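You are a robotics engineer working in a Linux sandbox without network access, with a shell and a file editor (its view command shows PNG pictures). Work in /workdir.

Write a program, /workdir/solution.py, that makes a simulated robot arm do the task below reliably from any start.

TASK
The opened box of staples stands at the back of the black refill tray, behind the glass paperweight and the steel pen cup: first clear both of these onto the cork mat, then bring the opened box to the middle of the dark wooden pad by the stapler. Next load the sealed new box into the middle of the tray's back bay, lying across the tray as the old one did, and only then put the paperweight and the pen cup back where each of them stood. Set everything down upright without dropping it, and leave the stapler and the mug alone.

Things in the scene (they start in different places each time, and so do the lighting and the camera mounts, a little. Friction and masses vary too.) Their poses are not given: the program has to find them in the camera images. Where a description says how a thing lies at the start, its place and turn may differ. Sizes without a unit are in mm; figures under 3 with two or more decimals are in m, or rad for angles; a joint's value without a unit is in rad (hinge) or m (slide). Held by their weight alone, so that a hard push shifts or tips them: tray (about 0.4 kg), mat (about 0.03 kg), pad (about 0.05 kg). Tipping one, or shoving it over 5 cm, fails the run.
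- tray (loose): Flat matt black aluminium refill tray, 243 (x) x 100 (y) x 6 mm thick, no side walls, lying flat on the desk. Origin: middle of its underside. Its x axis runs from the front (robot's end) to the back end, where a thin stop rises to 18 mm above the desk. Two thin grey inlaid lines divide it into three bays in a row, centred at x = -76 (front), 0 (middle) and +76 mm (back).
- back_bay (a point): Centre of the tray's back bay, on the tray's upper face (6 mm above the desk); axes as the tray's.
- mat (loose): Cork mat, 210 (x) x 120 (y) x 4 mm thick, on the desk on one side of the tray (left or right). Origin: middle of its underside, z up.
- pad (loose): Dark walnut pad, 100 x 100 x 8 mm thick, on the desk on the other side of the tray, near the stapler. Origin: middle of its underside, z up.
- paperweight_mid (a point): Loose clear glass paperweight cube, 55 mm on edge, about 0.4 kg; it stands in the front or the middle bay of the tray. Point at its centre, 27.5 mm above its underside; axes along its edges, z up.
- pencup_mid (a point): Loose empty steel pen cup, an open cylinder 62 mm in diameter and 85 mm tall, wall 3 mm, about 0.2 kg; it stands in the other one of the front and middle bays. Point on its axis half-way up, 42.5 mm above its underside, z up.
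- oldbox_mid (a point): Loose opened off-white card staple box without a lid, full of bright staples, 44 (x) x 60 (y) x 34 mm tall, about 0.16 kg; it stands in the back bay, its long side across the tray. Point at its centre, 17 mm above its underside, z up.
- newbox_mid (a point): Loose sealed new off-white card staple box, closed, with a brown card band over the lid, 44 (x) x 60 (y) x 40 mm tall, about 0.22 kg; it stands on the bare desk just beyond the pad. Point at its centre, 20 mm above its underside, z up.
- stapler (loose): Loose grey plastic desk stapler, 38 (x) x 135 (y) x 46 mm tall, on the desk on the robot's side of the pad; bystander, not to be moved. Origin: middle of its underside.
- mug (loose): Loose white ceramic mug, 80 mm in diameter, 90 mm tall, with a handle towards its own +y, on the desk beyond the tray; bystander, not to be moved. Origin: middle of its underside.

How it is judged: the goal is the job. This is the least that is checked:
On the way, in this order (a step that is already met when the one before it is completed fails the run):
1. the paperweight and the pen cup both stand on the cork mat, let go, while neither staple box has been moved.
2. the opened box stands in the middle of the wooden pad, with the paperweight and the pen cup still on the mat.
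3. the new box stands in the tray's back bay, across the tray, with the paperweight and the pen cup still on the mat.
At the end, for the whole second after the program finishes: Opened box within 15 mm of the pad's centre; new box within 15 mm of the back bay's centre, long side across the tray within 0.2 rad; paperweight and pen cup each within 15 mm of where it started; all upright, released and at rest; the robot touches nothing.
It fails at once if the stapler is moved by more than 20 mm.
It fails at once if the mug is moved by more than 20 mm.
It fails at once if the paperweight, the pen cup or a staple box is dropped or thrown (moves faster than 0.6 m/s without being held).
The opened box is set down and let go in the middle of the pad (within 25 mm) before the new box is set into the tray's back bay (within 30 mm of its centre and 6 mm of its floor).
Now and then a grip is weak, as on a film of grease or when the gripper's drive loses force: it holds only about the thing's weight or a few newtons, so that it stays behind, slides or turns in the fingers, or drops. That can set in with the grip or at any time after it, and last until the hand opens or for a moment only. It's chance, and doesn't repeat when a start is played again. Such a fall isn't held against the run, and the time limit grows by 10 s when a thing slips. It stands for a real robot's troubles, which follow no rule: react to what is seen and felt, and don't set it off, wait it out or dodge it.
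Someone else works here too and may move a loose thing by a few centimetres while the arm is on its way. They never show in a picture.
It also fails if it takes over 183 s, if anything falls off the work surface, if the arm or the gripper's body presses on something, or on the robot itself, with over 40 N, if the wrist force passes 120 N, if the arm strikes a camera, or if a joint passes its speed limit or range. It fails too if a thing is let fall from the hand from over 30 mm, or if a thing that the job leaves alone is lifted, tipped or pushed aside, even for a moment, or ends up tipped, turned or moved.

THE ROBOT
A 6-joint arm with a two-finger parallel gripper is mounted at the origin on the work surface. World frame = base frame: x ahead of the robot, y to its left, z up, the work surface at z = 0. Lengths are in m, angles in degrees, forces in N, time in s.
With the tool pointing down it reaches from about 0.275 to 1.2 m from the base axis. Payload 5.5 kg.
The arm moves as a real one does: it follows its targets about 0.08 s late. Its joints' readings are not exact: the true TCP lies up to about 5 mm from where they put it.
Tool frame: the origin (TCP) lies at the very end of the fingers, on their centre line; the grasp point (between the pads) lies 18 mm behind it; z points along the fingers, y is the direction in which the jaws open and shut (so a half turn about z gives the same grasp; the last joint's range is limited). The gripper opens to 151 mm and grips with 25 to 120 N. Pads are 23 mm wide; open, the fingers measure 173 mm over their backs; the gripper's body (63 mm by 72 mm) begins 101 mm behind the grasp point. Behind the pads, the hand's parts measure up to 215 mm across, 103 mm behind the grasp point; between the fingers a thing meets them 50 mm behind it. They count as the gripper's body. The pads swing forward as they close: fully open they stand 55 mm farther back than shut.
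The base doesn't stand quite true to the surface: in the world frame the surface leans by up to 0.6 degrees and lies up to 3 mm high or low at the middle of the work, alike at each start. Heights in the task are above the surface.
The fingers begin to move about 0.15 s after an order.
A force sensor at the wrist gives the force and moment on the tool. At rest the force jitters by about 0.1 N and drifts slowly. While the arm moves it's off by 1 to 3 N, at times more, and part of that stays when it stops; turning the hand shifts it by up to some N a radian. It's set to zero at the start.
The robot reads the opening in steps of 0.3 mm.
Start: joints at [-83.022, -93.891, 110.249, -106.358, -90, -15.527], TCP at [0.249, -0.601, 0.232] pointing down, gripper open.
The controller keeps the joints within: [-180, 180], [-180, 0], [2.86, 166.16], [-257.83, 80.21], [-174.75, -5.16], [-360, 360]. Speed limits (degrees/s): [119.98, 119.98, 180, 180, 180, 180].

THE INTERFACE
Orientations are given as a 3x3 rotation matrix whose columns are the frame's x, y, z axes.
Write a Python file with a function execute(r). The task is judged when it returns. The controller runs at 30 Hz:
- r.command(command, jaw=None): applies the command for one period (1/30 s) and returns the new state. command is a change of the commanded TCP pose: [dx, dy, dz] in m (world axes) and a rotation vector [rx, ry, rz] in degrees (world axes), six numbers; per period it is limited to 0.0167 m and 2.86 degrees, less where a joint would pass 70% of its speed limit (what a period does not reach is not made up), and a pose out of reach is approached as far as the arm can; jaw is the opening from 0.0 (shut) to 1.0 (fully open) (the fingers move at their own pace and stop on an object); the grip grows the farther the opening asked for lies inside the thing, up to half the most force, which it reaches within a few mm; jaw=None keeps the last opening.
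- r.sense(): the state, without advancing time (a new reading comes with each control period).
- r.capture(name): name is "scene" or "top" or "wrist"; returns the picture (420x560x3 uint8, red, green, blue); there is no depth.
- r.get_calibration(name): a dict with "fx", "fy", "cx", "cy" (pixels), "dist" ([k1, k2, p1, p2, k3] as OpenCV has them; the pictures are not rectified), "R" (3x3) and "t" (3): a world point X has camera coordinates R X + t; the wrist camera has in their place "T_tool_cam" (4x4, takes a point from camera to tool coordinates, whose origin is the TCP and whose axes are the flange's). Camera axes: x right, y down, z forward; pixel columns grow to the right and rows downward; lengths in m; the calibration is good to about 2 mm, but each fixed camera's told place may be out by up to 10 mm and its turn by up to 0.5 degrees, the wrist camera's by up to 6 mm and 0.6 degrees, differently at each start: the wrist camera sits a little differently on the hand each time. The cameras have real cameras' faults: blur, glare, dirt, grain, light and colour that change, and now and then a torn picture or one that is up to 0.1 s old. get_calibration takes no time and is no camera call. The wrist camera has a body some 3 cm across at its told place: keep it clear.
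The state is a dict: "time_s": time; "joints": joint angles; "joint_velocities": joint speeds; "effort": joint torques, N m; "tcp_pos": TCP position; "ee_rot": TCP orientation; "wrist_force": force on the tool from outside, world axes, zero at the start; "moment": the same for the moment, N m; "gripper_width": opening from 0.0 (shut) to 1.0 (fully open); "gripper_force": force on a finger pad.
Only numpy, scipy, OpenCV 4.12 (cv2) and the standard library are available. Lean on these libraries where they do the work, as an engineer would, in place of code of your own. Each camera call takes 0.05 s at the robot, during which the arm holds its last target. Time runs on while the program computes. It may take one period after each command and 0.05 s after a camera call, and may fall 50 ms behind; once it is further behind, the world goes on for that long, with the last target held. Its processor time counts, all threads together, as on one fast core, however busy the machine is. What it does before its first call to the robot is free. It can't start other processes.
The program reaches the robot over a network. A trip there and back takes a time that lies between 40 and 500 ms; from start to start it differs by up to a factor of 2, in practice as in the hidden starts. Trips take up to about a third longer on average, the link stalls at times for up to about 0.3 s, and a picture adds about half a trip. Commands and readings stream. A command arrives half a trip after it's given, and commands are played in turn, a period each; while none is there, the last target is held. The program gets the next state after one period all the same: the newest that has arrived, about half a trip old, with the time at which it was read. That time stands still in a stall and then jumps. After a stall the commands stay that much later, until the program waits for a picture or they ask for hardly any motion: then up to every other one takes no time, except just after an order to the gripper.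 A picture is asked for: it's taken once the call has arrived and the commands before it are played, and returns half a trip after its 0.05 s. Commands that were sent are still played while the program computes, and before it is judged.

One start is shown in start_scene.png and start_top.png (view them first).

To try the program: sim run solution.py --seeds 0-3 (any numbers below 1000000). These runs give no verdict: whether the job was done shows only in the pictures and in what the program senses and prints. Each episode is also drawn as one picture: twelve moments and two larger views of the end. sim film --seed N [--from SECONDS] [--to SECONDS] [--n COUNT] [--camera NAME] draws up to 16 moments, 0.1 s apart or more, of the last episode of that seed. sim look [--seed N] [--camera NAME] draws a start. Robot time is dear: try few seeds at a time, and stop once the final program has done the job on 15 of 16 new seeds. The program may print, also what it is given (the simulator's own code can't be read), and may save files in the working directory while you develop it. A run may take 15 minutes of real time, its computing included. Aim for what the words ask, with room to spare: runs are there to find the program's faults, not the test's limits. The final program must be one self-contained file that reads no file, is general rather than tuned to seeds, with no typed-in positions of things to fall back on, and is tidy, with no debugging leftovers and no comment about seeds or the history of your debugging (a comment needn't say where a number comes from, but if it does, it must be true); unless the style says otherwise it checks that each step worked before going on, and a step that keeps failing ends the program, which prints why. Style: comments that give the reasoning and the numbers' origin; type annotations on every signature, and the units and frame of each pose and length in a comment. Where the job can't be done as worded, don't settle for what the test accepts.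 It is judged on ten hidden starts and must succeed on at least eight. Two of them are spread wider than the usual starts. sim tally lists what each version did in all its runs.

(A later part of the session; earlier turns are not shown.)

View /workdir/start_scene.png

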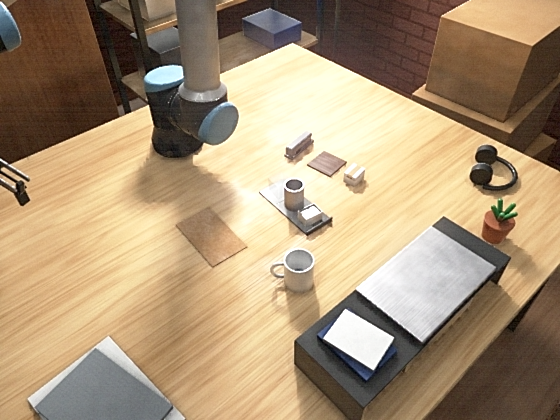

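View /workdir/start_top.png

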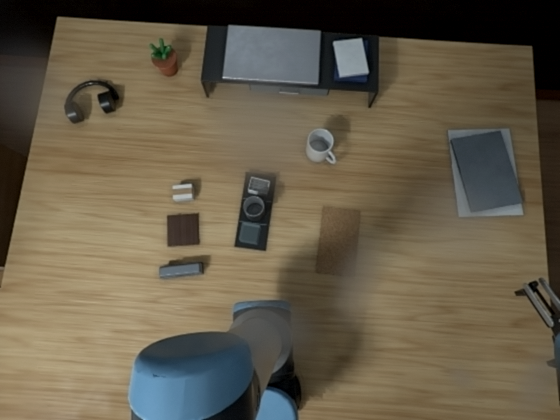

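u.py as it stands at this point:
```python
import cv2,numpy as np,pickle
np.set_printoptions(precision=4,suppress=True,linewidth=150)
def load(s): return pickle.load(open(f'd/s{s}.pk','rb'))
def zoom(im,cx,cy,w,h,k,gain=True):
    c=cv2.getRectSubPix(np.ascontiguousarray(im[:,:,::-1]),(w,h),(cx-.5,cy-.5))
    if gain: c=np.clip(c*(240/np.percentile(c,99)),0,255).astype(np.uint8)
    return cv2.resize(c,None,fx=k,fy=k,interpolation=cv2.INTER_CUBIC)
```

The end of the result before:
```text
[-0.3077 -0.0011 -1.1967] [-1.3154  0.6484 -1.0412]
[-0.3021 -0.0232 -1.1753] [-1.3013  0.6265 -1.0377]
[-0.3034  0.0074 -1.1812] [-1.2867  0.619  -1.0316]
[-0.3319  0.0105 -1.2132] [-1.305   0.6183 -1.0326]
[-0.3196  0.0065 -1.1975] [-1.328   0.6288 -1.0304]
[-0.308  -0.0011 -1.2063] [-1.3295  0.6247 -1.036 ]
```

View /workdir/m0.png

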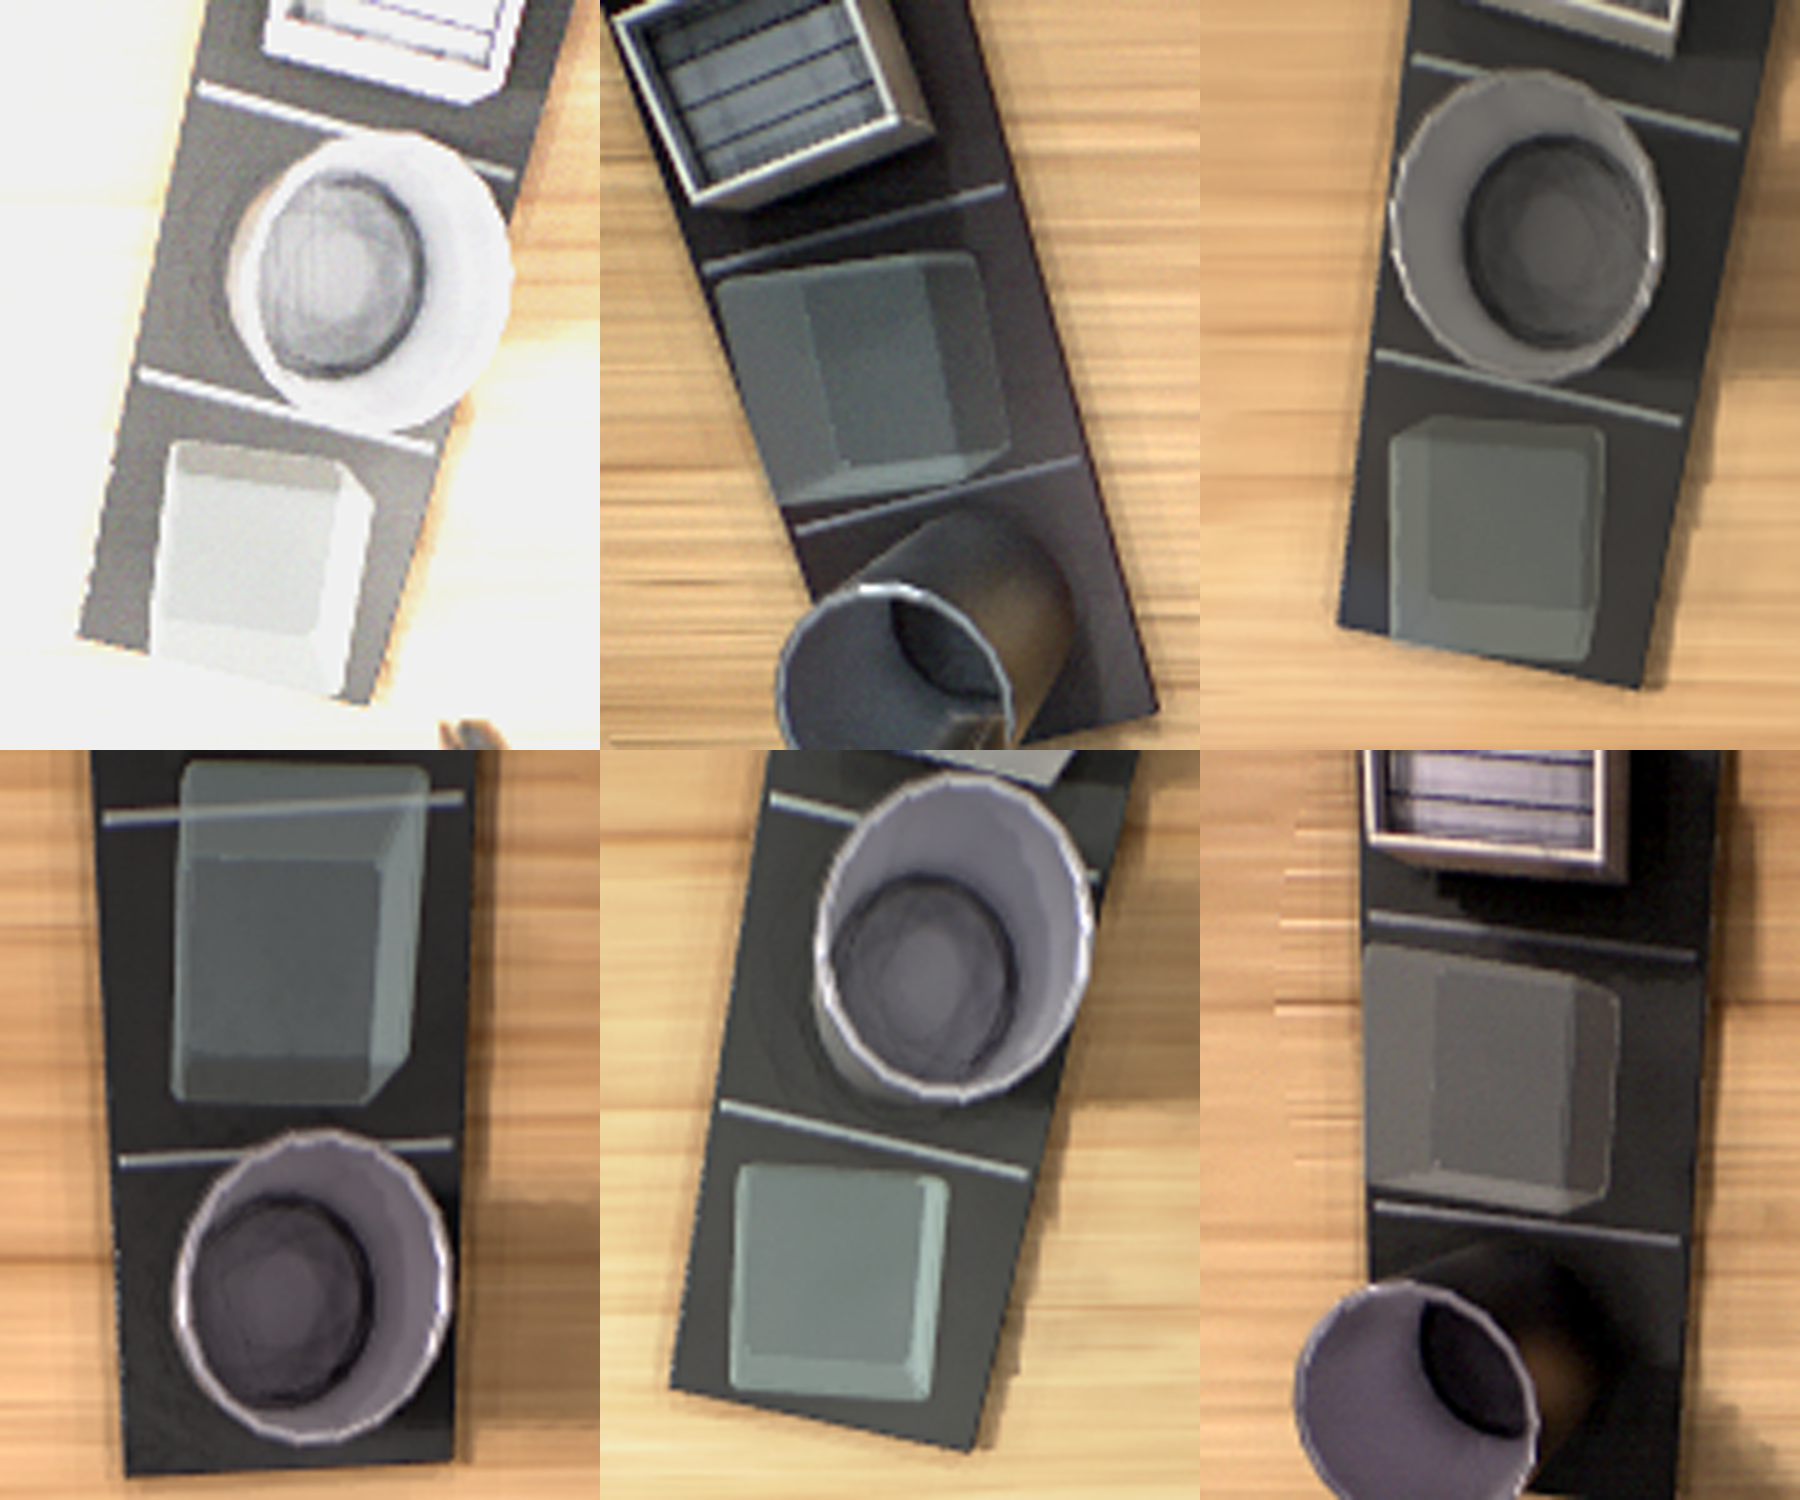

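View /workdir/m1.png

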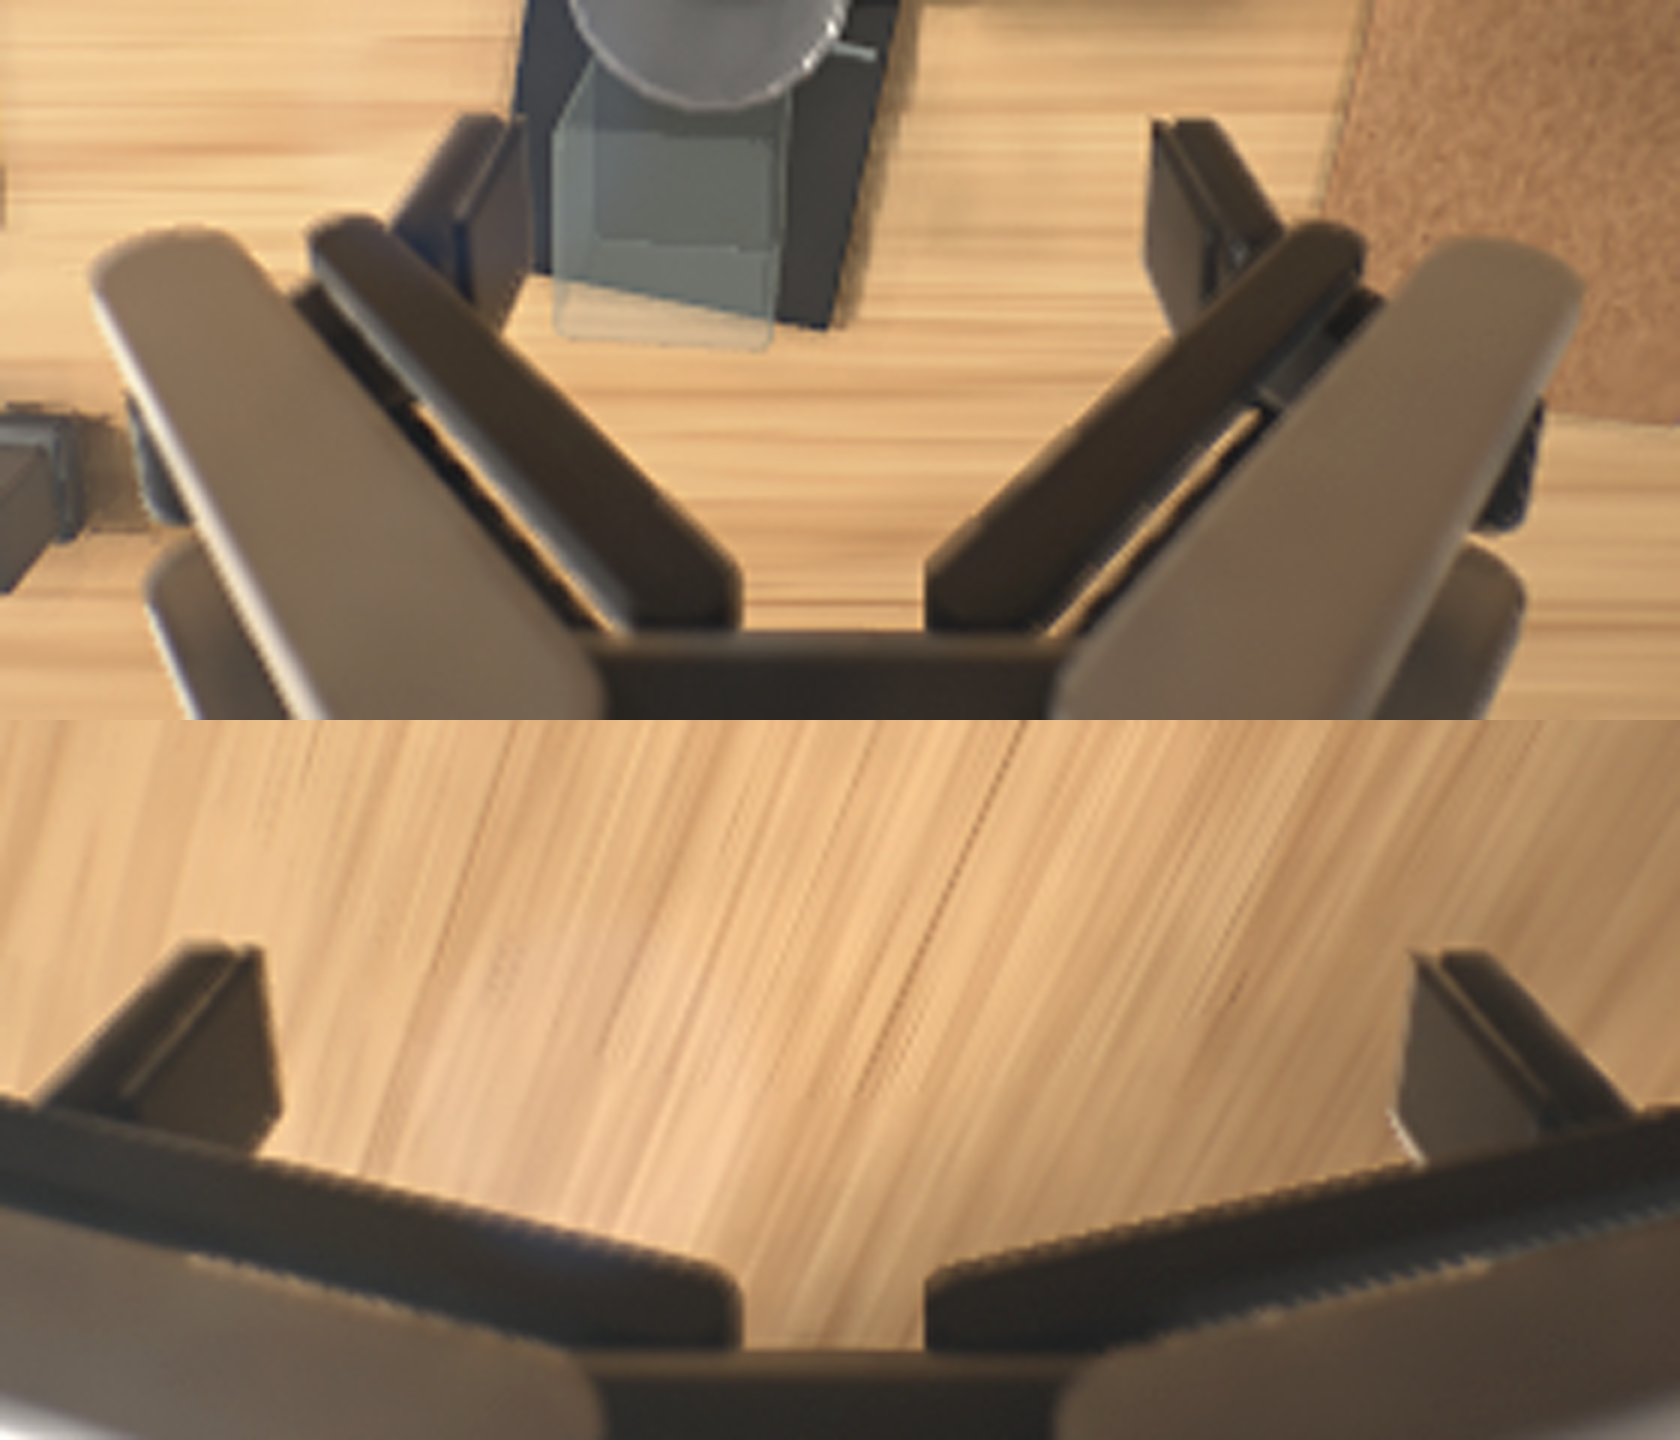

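```bash
cd /workdir; cat > vis.py <<'E'
from __future__ import annotations

from dataclasses import dataclass
from typing import Any, Callable, Sequence

import cv2
import numpy as np
from scipy import ndimage

Array = np.ndarray
State = dict[str, Any]

# A pose is [x, y, z, yaw]: the middle of a thing's underside (or the TCP) in m and its turn
# about the vertical in rad, in the world frame unless a comment says otherwise.

# ---------------------------------------------------------------- the hand (tool frame, m)
MAX_OPENING = 0.151
PAD_WIDTH = 0.023
FINGER_THICKNESS = 0.011  # (173 - 151) / 2 mm
LINK = 0.0793             # radius of the arc that takes the pads 55 mm back over 75.5 mm sideways


def pad_retreat(opening: float) -> float:
    """How far (m) the fingertips stand behind the TCP at an opening (m)."""
    return LINK - float(np.sqrt(LINK ** 2 - (min(opening, MAX_OPENING) / 2) ** 2))


# ---------------------------------------------------------------- shapes
def turn(yaw: float) -> Array:
    """2x2 rotation by yaw (rad)."""
    return np.array([[np.cos(yaw), -np.sin(yaw)], [np.sin(yaw), np.cos(yaw)]])


def wrap(angle: float, period: float) -> float:
    """The angle (rad) nearest to zero among those a whole number of periods apart."""
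    return (angle + period / 2) % period - period / 2


def rectangle(x: float, y: float) -> Array:
    """Anticlockwise corners of a centred rectangle with sides x and y (m)."""
    return np.array([[1, -1], [1, 1], [-1, 1], [-1, -1]]) * [x / 2, y / 2]


def circle(diameter: float) -> Array:
    """Anticlockwise corners of a 16-gon that stands in for a centred circle (m)."""
    a = np.linspace(0, 2 * np.pi, 16, endpoint=False)
    return np.c_[np.cos(a), np.sin(a)] * diameter / 2 * 1.01


UP = np.array([0.0, 0.0, 1.0])


def prism_edges(outline: Array, z0: float, z1: float, crease: float = 0.0, hidden: float = 0.0) -> Array:
    """Edges of an upright prism from height z0 to z1 (m, the thing's own frame).

    A row is [start(3), end(3), normal of the face to its left(3), to its right(3), crease, hidden].
    An edge on the silhouette always counts fully; one between two seen faces has the weight
    `crease`, one on the far side (seen through glass) the weight `hidden`.
    """
    rows = []
    sides = np.roll(outline, -1, axis=0) - outline
    normals = np.c_[sides[:, 1], -sides[:, 0], np.zeros(len(sides))] / np.hypot(*sides.T)[:, None]
    sharp = len(outline) == 4  # the upright edges of a round thing show only on its silhouette
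    for i, (p, n) in enumerate(zip(outline, normals)):
        q = p + sides[i]
        rows.append([*p, z1, *q, z1, *UP, *n, crease, hidden])
        rows.append([*p, z0, *q, z0, *n, *-UP, crease, hidden])
        if z1 - z0 > 0.015:
            rows.append([*p, z0, *p, z1, *normals[i - 1], *n, crease * sharp, hidden * sharp])
    return np.array(rows)


def markings(lines: Sequence[tuple[Array, Array]], z: float, weight: float) -> Array:
    """Lines (pairs of xy points, m) on an upper face at height z (m), as rows like prism_edges'."""
    return np.array([[*p, z, *q, z, *UP, *UP, weight, 0.0] for p, q in lines])


def loop(outline: Array) -> list[tuple[Array, Array]]:
    return list(zip(outline, np.roll(outline, -1, axis=0)))


def split(edges: Array, longest: float = 0.062) -> Array:
    """Cut edges into pieces of at most `longest` m, so that a covered part spoils only itself."""
    rows = []
    for e in edges:
        ends = np.linspace(e[0:3], e[3:6], int(np.linalg.norm(e[3:6] - e[0:3]) / longest) + 2)
        rows += [[*a, *b, *e[6:]] for a, b in zip(ends, ends[1:])]
    return np.array(rows, np.float32)


@dataclass(eq=False)
class Shape:
    name: str
    outline: Array                # footprint in its own frame, m
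    height: float                 # m
    period: float                 # turn (rad) after which it looks the same; 0 if round
    edges: Array
    tint: Array | None = None     # RGB direction in which it differs from what is behind it

    def footprint(self, pose: Array) -> Array:
        """World xy corners (m) at a pose."""
        return self.outline @ turn(pose[3]).T + pose[:2]

    def corners(self, pose: Array) -> Array:
        """World xyz corners (m) at a pose."""
        xy = self.footprint(pose)
        return np.vstack([np.c_[xy, np.full(len(xy), pose[2] + z)] for z in (0.0, self.height)])


def solid(name: str, outline: Array, height: float, period: float, tint: Array | None = None,
          crease: float = 0.0, hidden: float = 0.0, extra: Array | None = None) -> Shape:
    edges = prism_edges(outline, 0.0, height, crease, hidden)
    return Shape(name, outline, height, period, split(edges if extra is None else np.vstack([edges, extra])), tint)


def tray_shape() -> Shape:
    """The plate, whose back end is hidden by the 18 mm stop."""
    outline = rectangle(0.243, 0.100)
    plate, stop = prism_edges(outline, 0.0, 0.006), prism_edges(outline, 0.0, 0.018)
    edges = np.vstack([plate[np.minimum(plate[:, 0], plate[:, 3]) < 0], stop[:2]])
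    return Shape("tray", outline, 0.006, 2 * np.pi, split(edges), DARK)


DARK = np.array([-1.0, -1.0, -1.0])
BLUISH = np.array([-0.5, 0.0, 1.0])
TRAY = tray_shape()
MAT = solid("mat", rectangle(0.210, 0.120), 0.004, np.pi)
PAD = solid("pad", rectangle(0.100, 0.100), 0.008, np.pi / 2, DARK)
CUBE = solid("paperweight", rectangle(0.055, 0.055), 0.055, np.pi / 2, BLUISH, 0.3, 0.3)
CUP = solid("pen cup", circle(0.062), 0.085, 0.0, None, 1.0, extra=markings(loop(circle(0.056)), 0.085, 0.5))
OLD_BOX = solid("opened box", rectangle(0.044, 0.060), 0.034, np.pi, None, 0.7,
                extra=markings(loop(rectangle(0.039, 0.055)), 0.034, 0.7))
NEW_BOX = solid("new box", rectangle(0.044, 0.060), 0.040, np.pi, None, 0.7,
                extra=markings(loop(rectangle(0.020, 0.060))[::2], 0.040, 1.0))
STAPLER = solid("stapler", rectangle(0.038, 0.135), 0.040, np.pi, DARK)
MUG = solid("mug", circle(0.080), 0.090, 0.0, None, 1.0)


# ---------------------------------------------------------------- pictures
class View:
    """A rectified picture with its camera, prepared for measuring contrast across lines."""

    def __init__(self, picture: Array, lens: State, world_to_camera: Array) -> None:
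        self.picture = picture
        self.k = np.array([[lens["fx"], 0, lens["cx"]], [0, lens["fy"], lens["cy"]], [0, 0, 1]])
        self.world_to_camera = world_to_camera
        # The logarithm makes contrast independent of the light; the offset tames the grain in the dark.
        colour = np.log(cv2.undistort(picture, self.k, np.asarray(lens["dist"], float)).astype(np.float32) + 25)
        # Colours are measured in units of the picture's ordinary variation (wood grain, sensor
        # noise), so that a faint change of hue (cork, glass) outweighs a streak in the wood.
        soft = cv2.GaussianBlur(colour, (0, 0), 1.0)
        steps = np.vstack([(soft[3::5, ::5] - soft[:-3:5, ::5]).reshape(-1, 3),
                           (soft[::5, 3::5] - soft[::5, :-3:5]).reshape(-1, 3)])
        size = np.linalg.norm(steps, axis=1)
        steps = steps[size <= np.percentile(size, 85)]
        self.unwhiten = np.linalg.cholesky(steps.T @ steps / len(steps) + np.eye(3) * 0.004 ** 2)
        colour = cv2.transform(colour, np.linalg.inv(self.unwhiten))
        self.layers = {blur: cv2.GaussianBlur(colour, (0, 0), blur) for blur in (FINE, COARSE)}
        self.clear = np.zeros(picture.shape[:2], np.uint8)
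        self.clear[4:-4, 4:-4] = 1

    @property
    def matrix(self) -> Array:
        return self.k @ self.world_to_camera[:3]

    @property
    def eye(self) -> Array:
        """The camera's place, world m."""
        return np.linalg.inv(self.world_to_camera)[:3, 3]

    def project(self, points: Array) -> Array:
        """Pixels of world points (m)."""
        p = np.c_[points, np.ones(len(points))] @ self.matrix.T
        return p[:, :2] / p[:, 2:]

    def cover(self, points: Array) -> None:
        """Ignore the part of the picture taken up by the convex body with these world corners (m)."""
        hull = cv2.convexHull(np.round(self.project(points)).astype(np.int32))
        cv2.fillConvexPoly(self.clear, hull, 0)
        cv2.polylines(self.clear, [hull], True, 0, 7)

    def contrast(self, shape: Shape, poses: Array, blur: float) -> tuple[Array, Array, Array]:
        """For each pose and edge: contrast across it (in noise units), its weight, whether it is in sight."""
        c, s, o = np.cos(poses[:, 3]), np.sin(poses[:, 3]), np.zeros(len(poses))
        place = np.array([[c, -s, o, poses[:, 0]], [s, c, o, poses[:, 1]],
                          [o, o, o + 1, poses[:, 2]], [o, o, o, o + 1]]).transpose(2, 0, 1)
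        eye = np.einsum("pji,pj->pi", place[:, :3, :3], self.eye - poses[:, :3])
        e = shape.edges
        left, right = (eye @ n.T > (n * e[:, 0:3]).sum(1) for n in (e[:, 6:9], e[:, 9:12]))
        weight = np.where(left != right, np.float32(1), np.where(left, e[:, 12], e[:, 13]))
        used = weight.any(0)
        e, weight, inward = e[used], weight[:, used], (left.astype(np.int8) - right)[:, used]

        m = (self.matrix @ place).astype(np.float32).transpose(1, 0, 2)
        a, b = (m[..., :3] @ p.T + m[..., 3:] for p in (e[:, 0:3], e[:, 3:6]))
        a, b = a[:2] / a[2], b[:2] / b[2]
        along = b - a
        length = np.hypot(*along) + 1e-3
        across = np.array([along[1], -along[0]]) * (1.3 * blur / length)

        count = 4 if blur == COARSE else 10
        step = np.zeros((*length.shape, 3), np.float32)
        seen = np.zeros(length.shape, np.uint8)
        for i in range(count):
            p = a + along * ((i + 1) / (count + 1))
            clear = cv2.remap(self.clear, p[0], p[1], cv2.INTER_NEAREST)
            inner, outer = (cv2.remap(self.layers[blur], q[0], q[1], cv2.INTER_LINEAR) for q in (p + across, p - across))
            cv2.add(step, cv2.subtract(inner, outer), step, mask=clear)
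            seen += clear
        # Averaging along the edge before taking the size lets texture cancel out.
        size = np.sqrt(np.einsum("pec,pec->pe", step, step)) / np.maximum(seen, count // 2)
        if shape.tint is not None:
            size *= inward * (step @ (shape.tint @ self.unwhiten).astype(np.float32)) >= 0
        return size, weight * length, seen / np.float32(count)


FINE, COARSE = 0.8, 1.6  # blur in pixels for measuring and for searching
EDGE_CONTRAST = 3.0      # noise units at which an edge counts as half there
UNSEEN = 0.35            # worth of an edge that is out of sight: between texture and a real edge


def presence(size: Array) -> Array:
    """Saturating worth of a contrast, so that many faint edges beat a few strong wrong ones."""
    return size ** 2 / (size ** 2 + EDGE_CONTRAST ** 2)


def sharpness(size: Array) -> Array:
    """A worth that still peaks on the middle of a strong edge."""
    return np.log1p(size / EDGE_CONTRAST)


def score(shape: Shape, views: Sequence[View], poses: Array, blur: float,
          worth: Callable[[Array], Array]) -> Array:
    total = np.zeros(len(poses))
    for view in views:
        for i in range(0, len(poses), 4000):
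            size, weight, seen = view.contrast(shape, poses[i:i + 4000], blur)
            total[i:i + 4000] += ((seen * worth(size) + (1 - seen) * UNSEEN) * weight).sum(1) / weight.sum(1)
    return total / len(views)


@dataclass
class Fit:
    pose: Array
    quality: float  # share of the edges in sight that the pictures show
    sight: float    # share of the edges that are in sight


def assess(shape: Shape, views: Sequence[View], pose: Array) -> Fit:
    size, weight, seen = (np.hstack(part) for part in zip(*(v.contrast(shape, pose[None], FINE) for v in views)))
    in_sight = float((weight * seen).sum())
    return Fit(pose, float((presence(size) * weight * seen).sum()) / max(in_sight, 1e-6), in_sight / float(weight.sum()))


def climb(shape: Shape, views: Sequence[View], poses: Array, steps: Array, rounds: int, blur: float,
          worth: Callable[[Array], Array]) -> tuple[Array, Array]:
    """Pattern search from several poses at once; steps per coordinate (m, rad), 0 keeps it fixed."""
    pattern = np.stack(np.meshgrid(*([0, -s, s] if s else [0] for s in steps)), -1).reshape(-1, 4)
    for i in range(rounds):
        trials = poses[:, None] + pattern * 0.7 ** i
        values = score(shape, views, trials.reshape(-1, 4), blur, worth).reshape(len(poses), -1)
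        poses = trials[np.arange(len(poses)), values.argmax(1)]
    return poses, values.max(1)


def locate(shape: Shape, views: Sequence[View], guess: Array, reach: tuple[float, float], swing: float,
           rise: float = 0.0, allowed: Callable[[Array], Array] | None = None) -> Fit:
    """Best pose within `reach` (m, along the guess's x and y), `swing` (rad) and `rise` (m) of a guess."""
    # Grid steps of 2.5 pixels of the sharpest view, which the coarse blur bridges.
    step = 2.5 * min(np.linalg.norm(v.eye - guess[:3]) / v.k[0, 0] for v in views)
    yaw_step = 1.3 * step / np.hypot(*shape.outline[0]) if shape.period else 0.0
    axes = [np.arange(-np.ceil(r / s), np.ceil(r / s) + 1) * s if r and s else np.zeros(1)
            for r, s in zip((*reach, rise, min(swing, shape.period / 2)), (step, step, 2 * step, yaw_step))]
    grid = np.stack(np.meshgrid(*axes, indexing="ij"), -1)
    poses = grid.reshape(-1, 4)
    poses[:, :2] = poses[:, :2] @ turn(guess[3]).T
    poses += guess
    ok = np.ones(len(poses), bool) if allowed is None else allowed(poses)
    values = np.zeros(len(poses))
    values[ok] = score(shape, views, poses[ok], COARSE, presence)
    peaks = np.flatnonzero(ok & (values == ndimage.maximum_filter(values.reshape(grid.shape[:-1]), 3).ravel()))
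    best = poses[peaks[np.argsort(-values[peaks])[:12]]]
    steps = np.array([step, step, 2 * step * bool(rise), yaw_step]) / 2
    best, values = climb(shape, views, best, steps, 4, FINE, presence)
    best, _ = climb(shape, views, best[[values.argmax()]], steps * 0.8, 7, FINE, sharpness)
    return assess(shape, views, best[0])


def matrix4(rotation: Array, translation: Array) -> Array:
    return np.vstack([np.c_[rotation, translation], [0, 0, 0, 1]])


def hand_bodies(opening: float) -> list[Array]:
    """Convex bodies (tool frame, m) that cover the hand in the wrist picture at an opening (m)."""
    y, z = opening / 2, -pad_retreat(opening)
    finger = [[x, y + t, z - d] for x in (-0.012, 0.012) for t in (0, FINGER_THICKNESS) for d in (0, 0.05)]
    links = [[0.012, y - 0.002, z - 0.045], [0.014, y + 0.015, z - 0.04], [0.026, y + 0.032, z - 0.066],
             [0.026, y + 0.012, z - 0.064], [-0.02, y + 0.032, z - 0.066], [0.0, 0.006, -0.12], [0.0, 0.04, -0.14]]
    body = [[x, s * 0.04, d] for x in (-0.03, 0.02) for s in (-1, 1) for d in (-0.125, -0.18)]
    return [np.array(part) * [1, side, 1] for part in (finger, links) for side in (1, -1)] + [np.array(body)]


def calibrate_wrist(pictures: Sequence[Array], lens: State, opening: float) -> tuple[Array, float]:
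    """Camera-to-tool transform, shifted so that the fingertips appear where they are."""
    tip = -pad_retreat(opening)
    thick = 0.0095
    edges = np.vstack([prism_edges(rectangle(PAD_WIDTH, thick) + [0, side * (opening + thick) / 2], tip - 0.018, tip)
                       for side in (-1, 1)])
    edges = edges[np.maximum(edges[:, 2], edges[:, 5]) > tip - 1e-6]
    fingers = Shape("fingers", rectangle(PAD_WIDTH, opening), 0.0, 0.0, split(edges), DARK)
    told = np.array(lens["T_tool_cam"], float)
    views = [View(p, lens, np.linalg.inv(told)) for p in pictures]
    fit = locate(fingers, views, np.zeros(4), (0.01, 0.01), 0.0, 0.008)
    told[:3, 3] -= fit.pose[:3]
    calibrate_wrist.dbg=(fingers,views,fit)
    return told, fit.quality
E
cat >> u.py <<'E'
def draw(v,items,k=2,box=None,mask=True):
    im=cv2.undistort(v.picture,v.k,np.array([-0.05,0.06,0,0,0]) if abs(v.k[0,0]-383.5)<1 else np.zeros(5))[:,:,::-1]
    im=np.clip(im*(240/np.percentile(im,99)),0,255).astype(np.uint8)
    if mask: im[v.clear==0]=im[v.clear==0]//2+np.array([60,0,60],np.uint8)
    im=cv2.resize(im,None,fx=k,fy=k,interpolation=cv2.INTER_CUBIC)
    for sh,pose in items:
        c,s=np.cos(pose[3]),np.sin(pose[3]);R=np.array([[c,-s,0],[s,c,0],[0,0,1]])
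        eye=R.T@(v.eye-pose[:3])
        for e in sh.edges:
            l=(eye-e[:3])@e[6:9]>0;r=(eye-e[:3])@e[9:12]>0
            w=1 if l!=r else (e[12] if l else e[13])
            if w:
                p=(v.project(np.array([e[:3],e[3:6]])@R.T+pose[:3])+.5)*k-.5
                if np.abs(p).max()<1e4: cv2.line(im,*[tuple((q*16).round().astype(int)) for q in p],(0,255,0) if l!=r else (255,255,0),1,cv2.LINE_AA,4)
    if box is not None:
        x,y,w,h=box;im=cv2.getRectSubPix(im,(w*k,h*k),(float(x*k),float(y*k)))
    return im
E
cat > t1.py <<'E'
from u import *;from vis import *;import time
ims=[]
for s in range(6):
    cal,log,tr=load(s)
    for k in (3,5,6,8):
        t=time.time();T,q=calibrate_wrist([log[k][1]],cal['wrist'],log[k][2]['gripper_width']*.151)
        f,v,fit=calibrate_wrist.dbg
        print(s,k,(fit.pose[:3]*1e3).round(1),round(q,2),round(time.time()-t,2))
        if k==3: ims.append(draw(v[0],[(f,fit.pose)],6,(280,250,260,45)))
cv2.imwrite('m0.png',np.vstack(ims))
E
python3 t1.py
```

View /workdir/m0.png

```text
0 3 [-2.8  2.5 -2.3] 0.97 0.02
0 5 [-2.7  2.2 -3.2] 0.99 0.01
0 6 [-2.9  2.4 -4. ] 0.98 0.01
0 8 [-2.7  2.2 -4.3] 0.98 0.01
1 3 [-1.9 -3.1 -0.9] 0.97 0.02
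1 5 [-2.1 -3.3 -1.5] 0.98 0.01
1 6 [-1.6 -3.4 -2.2] 0.93 0.01
1 8 [-6.2 -5.1  6.6] 0.84 0.02
2 3 [-3.9  2.1  0.5] 0.98 0.01
2 5 [-4.   2.1  0.3] 0.99 0.01
2 6 [-3.9  2.   0.3] 0.99 0.01
2 8 [-3.8  2.1  0.4] 0.98 0.01
3 3 [ 1.1  1.2 -2.9] 0.95 0.01
3 5 [ 0.7  0.8 -3.6] 0.99 0.01
3 6 [ 0.7  0.8 -3.6] 0.99 0.01
3 8 [ 0.7  0.8 -3.8] 0.99 0.01
4 3 [1.7 1.4 4.4] 0.89 0.01
4 5 [1.3 1.  3.9] 0.99 0.01
4 6 [1.2 1.  3.7] 0.99 0.01
4 8 [1.6 1.6 3.6] 0.97 0.01
5 3 [4.5 2.4 3.2] 0.92 0.02
5 5 [4.1 2.3 1.9] 0.96 0.01
5 6 [4.2 1.8 2. ] 0.97 0.01
5 8 [4.2 2.4 1.4] 0.94 0.01
```

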